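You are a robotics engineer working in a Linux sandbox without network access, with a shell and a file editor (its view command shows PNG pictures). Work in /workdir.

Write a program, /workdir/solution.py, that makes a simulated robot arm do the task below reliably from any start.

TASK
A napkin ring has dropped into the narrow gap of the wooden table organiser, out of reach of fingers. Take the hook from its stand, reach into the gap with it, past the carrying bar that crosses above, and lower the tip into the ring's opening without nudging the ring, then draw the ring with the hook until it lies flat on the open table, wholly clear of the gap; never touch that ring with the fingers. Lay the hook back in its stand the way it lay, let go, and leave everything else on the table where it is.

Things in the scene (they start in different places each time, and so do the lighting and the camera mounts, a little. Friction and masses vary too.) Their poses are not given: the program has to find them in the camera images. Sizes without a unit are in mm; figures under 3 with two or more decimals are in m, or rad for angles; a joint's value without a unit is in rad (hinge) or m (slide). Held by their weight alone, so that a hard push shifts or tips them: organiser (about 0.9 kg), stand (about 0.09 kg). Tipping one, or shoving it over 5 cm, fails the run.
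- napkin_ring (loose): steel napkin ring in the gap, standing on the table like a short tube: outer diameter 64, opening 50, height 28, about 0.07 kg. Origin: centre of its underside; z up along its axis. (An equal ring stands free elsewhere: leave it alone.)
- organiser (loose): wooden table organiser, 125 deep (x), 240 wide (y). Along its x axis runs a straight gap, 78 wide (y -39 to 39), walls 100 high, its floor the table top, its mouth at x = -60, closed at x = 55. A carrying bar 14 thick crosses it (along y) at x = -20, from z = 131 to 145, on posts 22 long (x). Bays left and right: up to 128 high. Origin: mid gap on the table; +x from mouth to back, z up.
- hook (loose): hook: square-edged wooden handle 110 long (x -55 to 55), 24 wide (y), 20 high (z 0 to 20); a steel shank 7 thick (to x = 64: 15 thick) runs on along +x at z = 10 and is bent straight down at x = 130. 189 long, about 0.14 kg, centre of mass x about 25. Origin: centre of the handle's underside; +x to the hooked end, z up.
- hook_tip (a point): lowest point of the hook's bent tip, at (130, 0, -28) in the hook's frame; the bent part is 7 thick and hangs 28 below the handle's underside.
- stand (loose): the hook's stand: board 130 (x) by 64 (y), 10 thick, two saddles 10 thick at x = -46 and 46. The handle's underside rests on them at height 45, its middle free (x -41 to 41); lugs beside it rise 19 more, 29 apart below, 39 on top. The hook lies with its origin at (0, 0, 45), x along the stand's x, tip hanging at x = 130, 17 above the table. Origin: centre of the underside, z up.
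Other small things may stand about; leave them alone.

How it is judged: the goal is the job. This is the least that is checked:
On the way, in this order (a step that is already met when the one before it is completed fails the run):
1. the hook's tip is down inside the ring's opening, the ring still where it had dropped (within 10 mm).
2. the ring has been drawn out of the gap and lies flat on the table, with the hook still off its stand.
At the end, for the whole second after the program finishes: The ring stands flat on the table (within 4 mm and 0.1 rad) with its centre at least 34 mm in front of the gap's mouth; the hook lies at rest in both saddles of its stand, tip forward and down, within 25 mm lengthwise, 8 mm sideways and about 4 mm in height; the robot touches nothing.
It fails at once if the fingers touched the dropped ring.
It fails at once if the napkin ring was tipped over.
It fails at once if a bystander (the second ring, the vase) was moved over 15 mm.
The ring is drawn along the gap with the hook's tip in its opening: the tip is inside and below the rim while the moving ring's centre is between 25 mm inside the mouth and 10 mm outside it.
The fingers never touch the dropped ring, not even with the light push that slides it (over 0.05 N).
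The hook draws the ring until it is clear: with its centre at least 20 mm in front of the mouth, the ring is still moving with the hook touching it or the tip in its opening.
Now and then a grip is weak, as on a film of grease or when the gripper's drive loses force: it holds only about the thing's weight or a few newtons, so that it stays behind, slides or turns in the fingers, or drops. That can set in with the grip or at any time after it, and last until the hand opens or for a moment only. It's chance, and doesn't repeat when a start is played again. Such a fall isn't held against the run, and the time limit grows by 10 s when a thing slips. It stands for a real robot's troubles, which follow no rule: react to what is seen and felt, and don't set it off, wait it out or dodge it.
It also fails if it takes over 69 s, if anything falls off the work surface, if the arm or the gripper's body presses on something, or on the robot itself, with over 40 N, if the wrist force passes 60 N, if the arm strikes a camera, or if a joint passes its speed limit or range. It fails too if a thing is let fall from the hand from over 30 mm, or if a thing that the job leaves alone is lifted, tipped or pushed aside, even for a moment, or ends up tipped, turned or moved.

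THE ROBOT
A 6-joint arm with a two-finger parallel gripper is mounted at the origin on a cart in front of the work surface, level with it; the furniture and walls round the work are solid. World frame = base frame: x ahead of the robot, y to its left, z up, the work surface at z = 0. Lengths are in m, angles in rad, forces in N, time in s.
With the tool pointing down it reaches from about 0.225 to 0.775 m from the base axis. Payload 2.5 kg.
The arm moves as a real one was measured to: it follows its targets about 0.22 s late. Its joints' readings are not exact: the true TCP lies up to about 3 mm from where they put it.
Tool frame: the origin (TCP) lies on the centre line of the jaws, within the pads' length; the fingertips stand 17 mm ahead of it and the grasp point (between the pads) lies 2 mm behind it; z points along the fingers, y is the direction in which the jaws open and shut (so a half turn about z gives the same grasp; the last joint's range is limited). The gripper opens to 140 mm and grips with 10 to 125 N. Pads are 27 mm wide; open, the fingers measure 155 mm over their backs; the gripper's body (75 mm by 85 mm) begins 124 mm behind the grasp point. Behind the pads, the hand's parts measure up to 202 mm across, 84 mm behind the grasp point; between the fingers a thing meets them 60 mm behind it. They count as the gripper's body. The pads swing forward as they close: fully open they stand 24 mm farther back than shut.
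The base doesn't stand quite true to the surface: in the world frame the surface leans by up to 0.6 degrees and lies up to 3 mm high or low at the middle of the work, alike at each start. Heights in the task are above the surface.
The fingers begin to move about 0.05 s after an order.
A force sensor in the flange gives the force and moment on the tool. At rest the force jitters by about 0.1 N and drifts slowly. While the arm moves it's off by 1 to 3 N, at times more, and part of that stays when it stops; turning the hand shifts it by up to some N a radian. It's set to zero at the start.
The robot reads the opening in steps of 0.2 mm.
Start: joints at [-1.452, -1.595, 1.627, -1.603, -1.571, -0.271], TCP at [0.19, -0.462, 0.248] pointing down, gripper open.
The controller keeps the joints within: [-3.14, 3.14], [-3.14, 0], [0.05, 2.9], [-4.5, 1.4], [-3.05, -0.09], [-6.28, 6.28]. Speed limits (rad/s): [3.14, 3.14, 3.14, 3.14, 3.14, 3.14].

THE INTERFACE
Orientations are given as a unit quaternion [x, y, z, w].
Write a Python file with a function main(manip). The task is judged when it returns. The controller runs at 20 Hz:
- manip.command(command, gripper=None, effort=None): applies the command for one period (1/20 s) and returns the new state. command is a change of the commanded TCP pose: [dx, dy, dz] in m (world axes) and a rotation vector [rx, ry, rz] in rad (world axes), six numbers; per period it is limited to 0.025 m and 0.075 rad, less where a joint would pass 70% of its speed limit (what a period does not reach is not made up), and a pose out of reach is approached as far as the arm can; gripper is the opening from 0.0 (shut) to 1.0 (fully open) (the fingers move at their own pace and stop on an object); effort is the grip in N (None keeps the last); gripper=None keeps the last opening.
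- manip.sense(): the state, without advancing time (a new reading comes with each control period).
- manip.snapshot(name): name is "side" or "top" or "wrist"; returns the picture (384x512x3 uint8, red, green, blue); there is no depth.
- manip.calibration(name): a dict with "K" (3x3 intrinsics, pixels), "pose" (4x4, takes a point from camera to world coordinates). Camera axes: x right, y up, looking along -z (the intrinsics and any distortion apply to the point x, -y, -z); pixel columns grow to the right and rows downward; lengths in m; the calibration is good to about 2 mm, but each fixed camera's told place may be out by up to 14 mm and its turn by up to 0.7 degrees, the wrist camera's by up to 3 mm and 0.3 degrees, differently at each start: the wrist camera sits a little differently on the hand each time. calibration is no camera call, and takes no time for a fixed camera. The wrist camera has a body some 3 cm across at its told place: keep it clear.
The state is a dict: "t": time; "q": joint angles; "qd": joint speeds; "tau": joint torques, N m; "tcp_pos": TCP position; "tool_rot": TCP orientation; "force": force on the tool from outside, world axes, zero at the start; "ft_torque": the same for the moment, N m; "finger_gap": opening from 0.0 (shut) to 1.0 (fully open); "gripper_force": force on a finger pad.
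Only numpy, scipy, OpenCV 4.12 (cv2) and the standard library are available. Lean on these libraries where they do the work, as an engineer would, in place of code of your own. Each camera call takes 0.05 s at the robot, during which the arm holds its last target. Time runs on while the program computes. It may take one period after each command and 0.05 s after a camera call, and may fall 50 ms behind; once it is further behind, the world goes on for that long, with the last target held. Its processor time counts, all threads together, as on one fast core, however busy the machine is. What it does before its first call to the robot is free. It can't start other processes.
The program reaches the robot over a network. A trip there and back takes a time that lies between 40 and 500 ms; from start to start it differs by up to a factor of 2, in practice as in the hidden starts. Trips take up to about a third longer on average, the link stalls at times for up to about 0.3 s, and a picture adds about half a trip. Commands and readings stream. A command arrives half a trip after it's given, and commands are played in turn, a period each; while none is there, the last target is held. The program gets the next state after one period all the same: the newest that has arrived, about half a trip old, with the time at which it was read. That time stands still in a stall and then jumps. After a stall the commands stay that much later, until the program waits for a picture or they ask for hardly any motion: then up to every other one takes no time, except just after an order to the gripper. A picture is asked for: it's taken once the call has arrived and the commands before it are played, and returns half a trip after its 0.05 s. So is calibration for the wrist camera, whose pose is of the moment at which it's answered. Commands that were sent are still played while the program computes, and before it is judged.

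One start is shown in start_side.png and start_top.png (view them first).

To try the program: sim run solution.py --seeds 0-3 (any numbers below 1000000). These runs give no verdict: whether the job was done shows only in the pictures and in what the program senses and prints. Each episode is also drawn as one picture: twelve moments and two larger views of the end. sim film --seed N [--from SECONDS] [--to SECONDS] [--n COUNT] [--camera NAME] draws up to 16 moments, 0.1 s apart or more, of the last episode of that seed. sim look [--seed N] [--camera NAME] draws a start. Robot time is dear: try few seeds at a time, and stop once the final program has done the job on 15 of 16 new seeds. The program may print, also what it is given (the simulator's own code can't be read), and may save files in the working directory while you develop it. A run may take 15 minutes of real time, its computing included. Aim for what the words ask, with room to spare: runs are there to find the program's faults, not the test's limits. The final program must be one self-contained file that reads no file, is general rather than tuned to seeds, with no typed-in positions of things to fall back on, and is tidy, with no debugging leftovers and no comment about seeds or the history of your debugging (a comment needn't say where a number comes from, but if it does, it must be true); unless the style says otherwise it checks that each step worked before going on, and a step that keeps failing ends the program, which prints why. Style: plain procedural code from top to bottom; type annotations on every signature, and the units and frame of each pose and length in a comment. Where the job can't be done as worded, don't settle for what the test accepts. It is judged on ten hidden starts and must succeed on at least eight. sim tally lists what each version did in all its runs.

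View /workdir/start_side.png

View /workdir/start_top.png

```bash
cd /workdir; ls -la; sim --help; sim run --help; sim look --help; sim film --help; python3 -V; nproc
```

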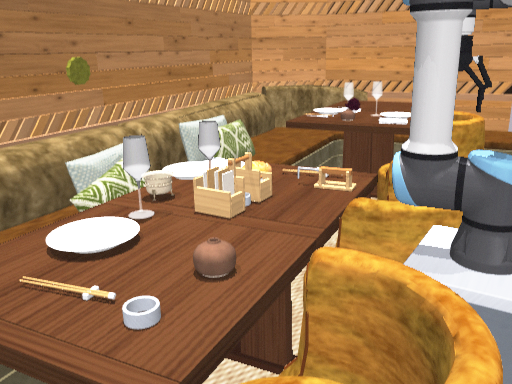

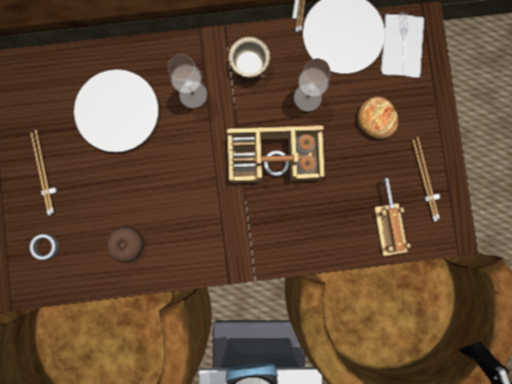

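```text
total 604
drwxr-xr-x  3 agent agent   4096 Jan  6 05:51 .
drwxr-xr-x 23 root  root    4096 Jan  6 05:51 ..
drwxr-xr-x  2 agent agent   4096 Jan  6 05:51 pics
-rw-r--r--  1 agent agent 324462 Jan  1  1970 start_side.png
-rw-r--r--  1 agent agent 276380 Jan  1  1970 start_top.png
usage: sim [-h] {run,look,film,tally} ...

positional arguments:
  {run,look,film,tally}

options:
  -h, --help            show this help message and exit
usage: sim run [-h] [--seeds SEEDS] [--film] program

positional arguments:
  program

options:
  -h, --help     show this help message and exit
  --seeds SEEDS
  --film
usage: sim look [-h] [--seed SEED] [--camera CAMERA]

options:
  -h, --help       show this help message and exit
  --seed SEED
  --camera CAMERA
usage: sim film [-h] [--seed SEED] [--from START] [--to STOP] [--n N]
                [--camera CAMERA]

options:
  -h, --help       show this help message and exit
  --seed SEED
  --from START
  --to STOP
  --n N
  --camera CAMERA
Python 3.13.15
4
```

```bash
cd /workdir; for s in 0 1 2 3 4 5 6 7; do sim look --seed $s --camera top; done; sim look --seed 0 --camera wrist; sim look --seed 1; ls pics; sim tally; python3 -c "import cv2,scipy,numpy;print(cv2.__version__,scipy.__version__,numpy.__version__)"; python3 -c "import matplotlib"
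```

```text
picture: /workdir/pics/look_1.png
picture: /workdir/pics/look_2.png
picture: /workdir/pics/look_3.png
picture: /workdir/pics/look_4.png
picture: /workdir/pics/look_5.png
picture: /workdir/pics/look_6.png
picture: /workdir/pics/look_7.png
picture: /workdir/pics/look_8.png
picture: /workdir/pics/look_9.png
picture: /workdir/pics/look_10.png
look_1.png
look_10.png
look_2.png
look_3.png
look_4.png
look_5.png
look_6.png
look_7.png
look_8.png
look_9.png
no runs yet
4.12.0 1.16.1 2.3.5
Traceback (most recent call last):
  File "<string>", line 1, in <module>
    import matplotlib
ModuleNotFoundError: No module named 'matplotlib'
```

```bash
cd /workdir; mkdir -p dev; python3 -c "
import cv2,numpy as np
im=[cv2.imread(f'pics/look_{i}.png') for i in range(1,11)]
print([i.shape for i in im])
cv2.imwrite('dev/m.png',np.vstack([np.hstack(im[0:3]),np.hstack(im[3:6]),np.hstack(im[6:9])]))"
```

View /workdir/dev/m.png

View /workdir/pics/look_10.png

```text
[(384, 512, 3), (384, 512, 3), (384, 512, 3), (384, 512, 3), (384, 512, 3), (384, 512, 3), (384, 512, 3), (384, 512, 3), (384, 512, 3), (384, 512, 3)]
```

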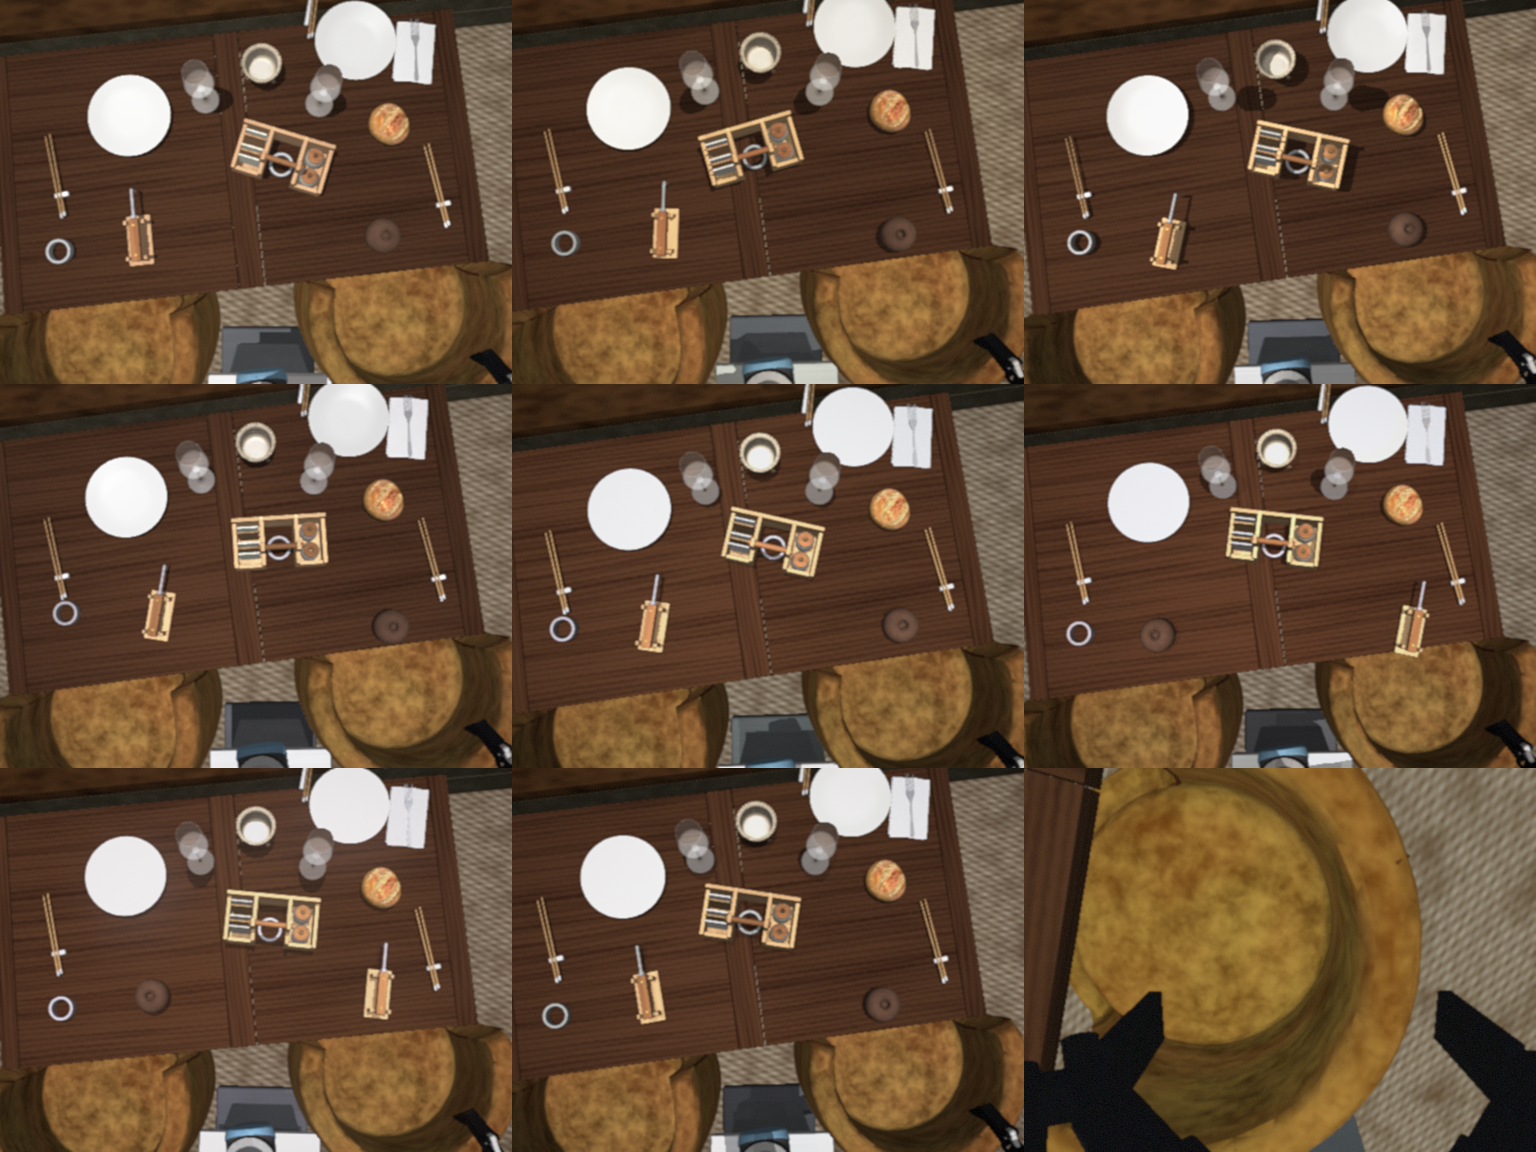

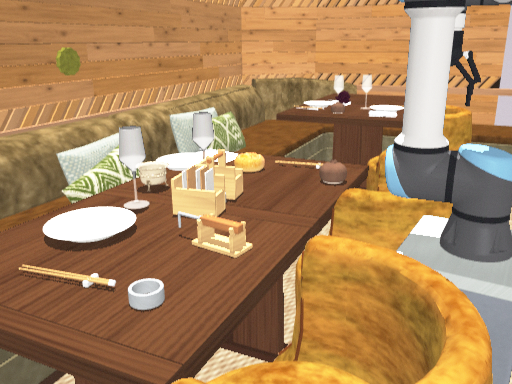

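```bash
cd /workdir; cat > dev/p0.py <<'E'
import numpy as np, cv2, pickle, time
from scipy.spatial.transform import Rotation as R
def main(manip):
    np.set_printoptions(precision=4,suppress=True)
    s=manip.sense(); print(s)
    for n in ('top','side','wrist'):
        c=manip.calibration(n); print(n,c, manip.sense()['t'])
    T=np.eye(4);T[:3,:3]=R.from_quat(s['tool_rot']).as_matrix();T[:3,3]=s['tcp_pos']
    print(T);print(np.linalg.inv(T)@c['pose'])
    im=manip.snapshot('top');print(manip.sense()['t'])
    for i in range(25):
        s=manip.command([0,0,0.01 if i<5 else 0,0,0,0]);print(s['t'],s['tcp_pos'],s['force'])
E
sim run dev/p0.py --seeds 0
```

```text
seed 0: ran (2.78 s)
  peaks (forces smoothed over 0.04 s; joint_speed as a share of its limit): {'wrist_N': 1.14, 'joint_speed': 0.13}
  printed:
    {'t': 0.0, 'q': array([-1.4523, -1.5945,  1.6272, -1.6035, -1.5708, -0.2713]), 'qd': array([ 0.0003, -0.0003,  0.0002, -0.0011,  0.0002, -0.    ]), 'tau': array([ -0.0452, -22.2762, -23.7215,  -2.6572,   0.0016,   0.0031]), 'tcp_pos': array([ 0.19  , -0.4625,  0.2482]), 'tool_rot': array([ 0.8307, -0.5568, -0.    ,  0.    ]), 'force': array([0., 0., 0.]), 'ft_torque': array([-0.    , -0.0006,  0.0003]), 'gripper_force': 0.0, 'finger_gap': 0.9997499999999999}
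    top {'K': array([[512.283 ,   0.    , 263.9851],
           [  0.    , 512.283 , 199.4581],
           [  0.    ,   0.    ,   1.    ]]), 'pose': array([[-0.003 ,  0.9966, -0.0829,  0.5008],
           [-1.    , -0.0034, -0.0047,  0.0117],
           [-0.0049,  0.0828,  0.9966,  1.3746],
           [ 0.    ,  0.    ,  0.    ,  1.    ]])} 0.0
    side {'K': array([[465.5508,   0.    , 258.4623],
           [  0.    , 465.5508, 186.0162],
           [  0.    ,   0.    ,   1.    ]]), 'pose': array([[-0.842 ,  0.1447, -0.5197, -0.1063],
           [-0.5393, -0.2489,  0.8045,  1.0648],
           [-0.013 ,  0.9577,  0.2876,  0.4314],
           [ 0.    ,  0.    ,  0.    ,  1.    ]])} 0.0
    wrist {'K': array([[409.6546,   0.    , 254.775 ],
           [  0.    , 409.6546, 188.5239],
           [  0.    ,   0.    ,   1.    ]]), 'pose': array([[-0.9245,  0.3715,  0.0856,  0.2275],
           [-0.3812, -0.9007, -0.2083, -0.5274],
           [-0.0003, -0.2252,  0.9743,  0.454 ],
           [ 0.    ,  0.    ,  0.    ,  1.    ]])} 0.0333
    [[ 0.38   -0.925  -0.      0.19  ]
     [-0.925  -0.38   -0.     -0.4625]
     [ 0.      0.     -1.      0.2482]
     [ 0.      0.      0.      1.    ]]
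    [[ 0.0013  0.9743  0.2252  0.0743]
     [ 1.     -0.0013 -0.     -0.01  ]
     [ 0.0003  0.2252 -0.9743 -0.2058]
     [ 0.      0.      0.      1.    ]]
    0.175
    0.225 [ 0.19   -0.4625  0.2482] [ 0.2308  0.0332 -0.1777]
    0.275 [ 0.19   -0.4625  0.2482] [0.0248 0.045  0.0753]
    0.325 [ 0.19   -0.4624  0.2485] [-0.1258 -0.131  -0.8298]
    0.375 [ 0.19   -0.4623  0.2506] [-0.5201  0.5163 -0.8828]
    0.425 [ 0.19   -0.4624  0.2549] [-0.6816  0.0534 -1.2065]
    0.475 [ 0.19   -0.4625  0.2609] [ 0.3964 -0.0677 -2.0131]
    0.525 [ 0.19   -0.4627  0.2683] [-0.316   0.1154 -1.8941]
    0.575 [ 0.1901 -0.4629  0.2762] [-0.702   0.9962 -1.0726]
    0.625 [ 0.1901 -0.463   0.283 ] [-0.5876  0.0431  0.3994]
    0.675 [ 0.1901 -0.463   0.288 ] [-0.9666  0.3888  0.3161]
    0.725 [ 0.1901 -0.4629  0.2915] [-0.315  -0.0376 -0.2653]
    0.775 [ 0.19   -0.4628  0.2938] [-0.7688  0.3869 -0.0564]
    0.825 [ 0.19   -0.4627  0.2953] [-0.3473  0.2682 -0.0538]
    0.875 [ 0.19   -0.4626  0.2963] [-0.0248  0.2649 -0.0703]
    0.925 [ 0.19   -0.4626  0.297 ] [ 0.0458  0.0517 -0.5645]
    0.975 [ 0.19   -0.4626  0.2974] [ 0.0757  0.1248 -0.5337]
    1.025 [ 0.19   -0.4625  0.2977] [ 0.755   0.3049 -0.6812]
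    1.075 [ 0.19   -0.4625  0.2979] [-0.0201  0.089  -0.441 ]
    1.125 [ 0.19   -0.4625  0.298 ] [ 0.0783  0.065  -0.5263]
    1.175 [ 0.19   -0.4625  0.2981] [ 0.2512 -0.201  -0.6329]
    1.225 [ 0.19   -0.4625  0.2981] [ 0.3824 -0.0509 -0.3401]
    1.275 [ 0.19   -0.4625  0.2981] [ 0.3498 -0.0698 -0.3838]
    1.325 [ 0.19   -0.4625  0.2982] [ 0.2391 -0.0304 -0.4926]
    1.375 [ 0.19   -0.4625  0.2982] [ 0.4209 -0.0222 -0.4069]
    1.425 [ 0.19   -0.4625  0.2982] [ 0.263   0.3039 -0.4688]
seed 0 drawn, picture: /workdir/pics/film_1_0.png
1 run
```

```bash
cd /workdir; python3 -c "
import cv2,numpy as np
a=[]
for f,c1,c2 in (('pics/look_1.png',(283,157),(138,228)),('pics/look_3.png',(275,155),(146,232)),('start_top.png',(276,155),(392,220))):
  im=cv2.imread(f)
  a.append(np.vstack([cv2.resize(im[c[1]-50:c[1]+50,c[0]-62:c[0]+62],None,fx=4.5,fy=4.5,interpolation=cv2.INTER_CUBIC) for c in (c1,c2)]))
cv2.imwrite('dev/m.png',np.hstack(a))"
```

View /workdir/dev/m.png

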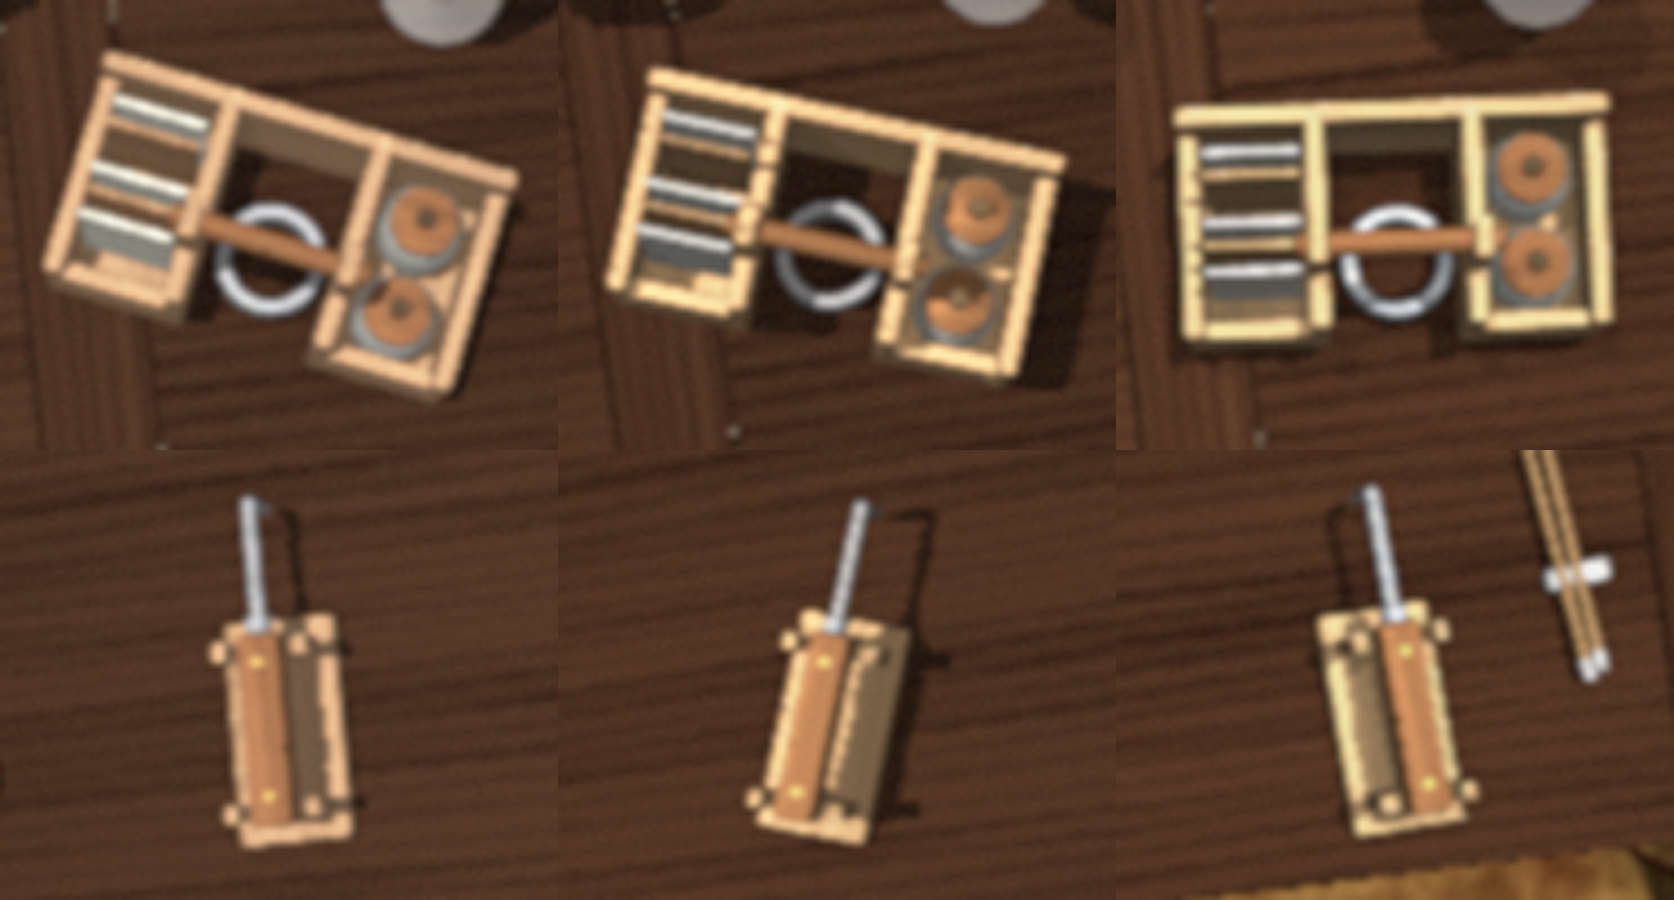

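```bash
cd /workdir; cat > dev/lib0.py <<'E'
import numpy as np, cv2, pickle, time
from scipy.spatial.transform import Rotation as R
def project(K,P,pts):
    c=(pts-P[:3,3])@P[:3,:3]
    return np.stack([K[0,0]*c[...,0]/-c[...,2]+K[0,2],K[1,1]*c[...,1]/c[...,2]+K[1,2]],-1)
CELL=0.003
def search(im,K,P,z,rects,half,yaws):
    xs=np.arange(0.15,0.85,CELL);ys=np.arange(-0.6,0.6,CELL)
    g=np.stack([*np.meshgrid(xs,ys,indexing='ij'),np.full((len(xs),len(ys)),z)],-1)
    uv=project(K,P,g).astype(np.float32)
    plan=cv2.remap(im,uv[...,0],uv[...,1],cv2.INTER_LINEAR,borderMode=cv2.BORDER_REPLICATE)
    best=(-1,)
    n=int(half/CELL)
    for a in yaws:
        t=np.full((2*n+1,2*n+1,3),(70,42,30),np.uint8)
        rot=np.array([[np.cos(a),-np.sin(a)],[np.sin(a),np.cos(a)]])
        for x0,x1,y0,y1,col in rects:
            p=np.array([[x0,y0],[x1,y0],[x1,y1],[x0,y1]])*1e-3@rot.T/CELL+n
            cv2.fillConvexPoly(t,np.round(p[:,::-1]*16).astype(np.int32),col,cv2.LINE_8,4)
        t=cv2.GaussianBlur(t,(0,0),0.8)
        m=cv2.matchTemplate(plan,t,cv2.TM_CCOEFF_NORMED)
        _,v,_,(j,i)=cv2.minMaxLoc(m)
        if v>best[0]: best=(v,xs[i+n],ys[j+n],a)
    return best
PALE=(230,190,135)
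ORG=[(-60,65,-120,-39,(150,115,80)),(-60,65,39,120,(150,115,80)),(56,64,-120,120,PALE),(-60,64,40,48,PALE),(-60,64,-48,-40,PALE),(-60,64,110,118,PALE),(-60,64,-118,-110,PALE),(-62,-54,40,118,PALE),(-62,-54,-118,-40,PALE)]
HOOK=[(-65-35,65-35,-30,30,(190,150,105)),(-55-35,55-35,-11,11,(205,130,80)),(55-35,133-35,-3,3,(200,200,205))]
def coarse(im,K,P):
    o=search(im,K,P,0.1,ORG,0.14,np.radians(np.arange(-36,37,4)))
    h=search(im,K,P,0.055,HOOK,0.105,np.radians(np.arange(-36,37,4)))
    h=(h[0],h[1]-0.035*np.cos(h[3]),h[2]-0.035*np.sin(h[3]),h[3])
    return o,h
E
cat > dev/t0.py <<'E'
from lib0 import *
K=np.array([[512.283,0,263.9851],[0,512.283,199.4581],[0,0,1]]);P=np.array([[-0.003 ,  0.9966, -0.0829,  0.5008],[-1.    , -0.0034, -0.0047,  0.0117],[-0.0049,  0.0828,  0.9966,  1.3746],[0,0,0,1]])
for f in [f'pics/look_{i}.png' for i in range(1,9)]+['start_top.png']:
    t=time.process_time();o,h=coarse(cv2.imread(f)[...,::-1].copy(),K,P);print(np.round(o,3),np.round(h,3),time.process_time()-t)
E
PYTHONPATH=dev python3 dev/t0.py
```

```text
Traceback (most recent call last):
  File "/workdir/dev/t0.py", line 1, in <module>
    from lib0 import *
  File "/workdir/dev/lib0.py", line 1, in <module>
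    import numpy as np, cv2, pickle, time
ModuleNotFoundError: No module named 'cv2'
```

```bash
cd /workdir; echo $PYTHONPATH; python3 dev/t0.py
```

```text
[ 0.742  0.711 -0.027 -0.279] [0.838 0.509 0.341 0.209] 0.49602010099999994
[ 0.487  0.363 -0.069  0.14 ] [0.889 0.526 0.304 0.07 ] 0.3680698109999998
[ 0.647  0.711 -0.006 -0.14 ] [ 0.87   0.499  0.329 -0.14 ] 0.34438078399999994
[ 0.799  0.711 -0.021  0.07 ] [ 0.847  0.529  0.287 -0.07 ] 0.3525454579999998
[ 0.792  0.711  0.027 -0.209] [ 0.871  0.502  0.335 -0.07 ] 0.346366814
[0.543 0.711 0.054 0.   ] [ 0.806  0.485 -0.296 -0.279] 0.35229126300000013
[ 0.509  0.711  0.    -0.07 ] [ 0.897  0.545 -0.275 -0.209] 0.3490864669999998
[ 0.531  0.708 -0.072 -0.209] [0.852 0.536 0.347 0.279] 0.35603661099999995
[ 0.546  0.711 -0.012  0.14 ] [ 0.795  0.532 -0.308  0.07 ] 0.4144850130000002
```

```bash
cd /workdir; sed -i 's/xs=np.arange(0.15,0.85,CELL)/xs=np.arange(0.25,0.98,CELL)/' dev/lib0.py; python3 dev/t0.py
```

```text
[ 0.791  0.715 -0.027 -0.279] [0.837 0.51  0.341 0.209] 0.49163963
[0.829 0.736 0.081 0.279] [0.888 0.524 0.304 0.07 ] 0.36515000500000006
[ 0.831  0.721 -0.006 -0.209] [ 0.872  0.5    0.329 -0.14 ] 0.358443686
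[ 0.836  0.715 -0.021  0.07 ] [ 0.848  0.53   0.287 -0.07 ] 0.34844996000000017
[ 0.798  0.712  0.027 -0.209] [ 0.871  0.503  0.335 -0.07 ] 0.3572170410000002
[ 0.763  0.724  0.054 -0.14 ] [ 0.806  0.486 -0.296 -0.279] 0.347900745
[ 0.781  0.73   0.    -0.07 ] [ 0.899  0.543 -0.275 -0.209] 0.49600443699999985
[ 0.82   0.739  0.084 -0.14 ] [0.851 0.537 0.347 0.279] 0.49492611799999997
[ 0.778  0.724 -0.012  0.   ] [ 0.795  0.533 -0.308  0.07 ] 0.4824085680000003
```

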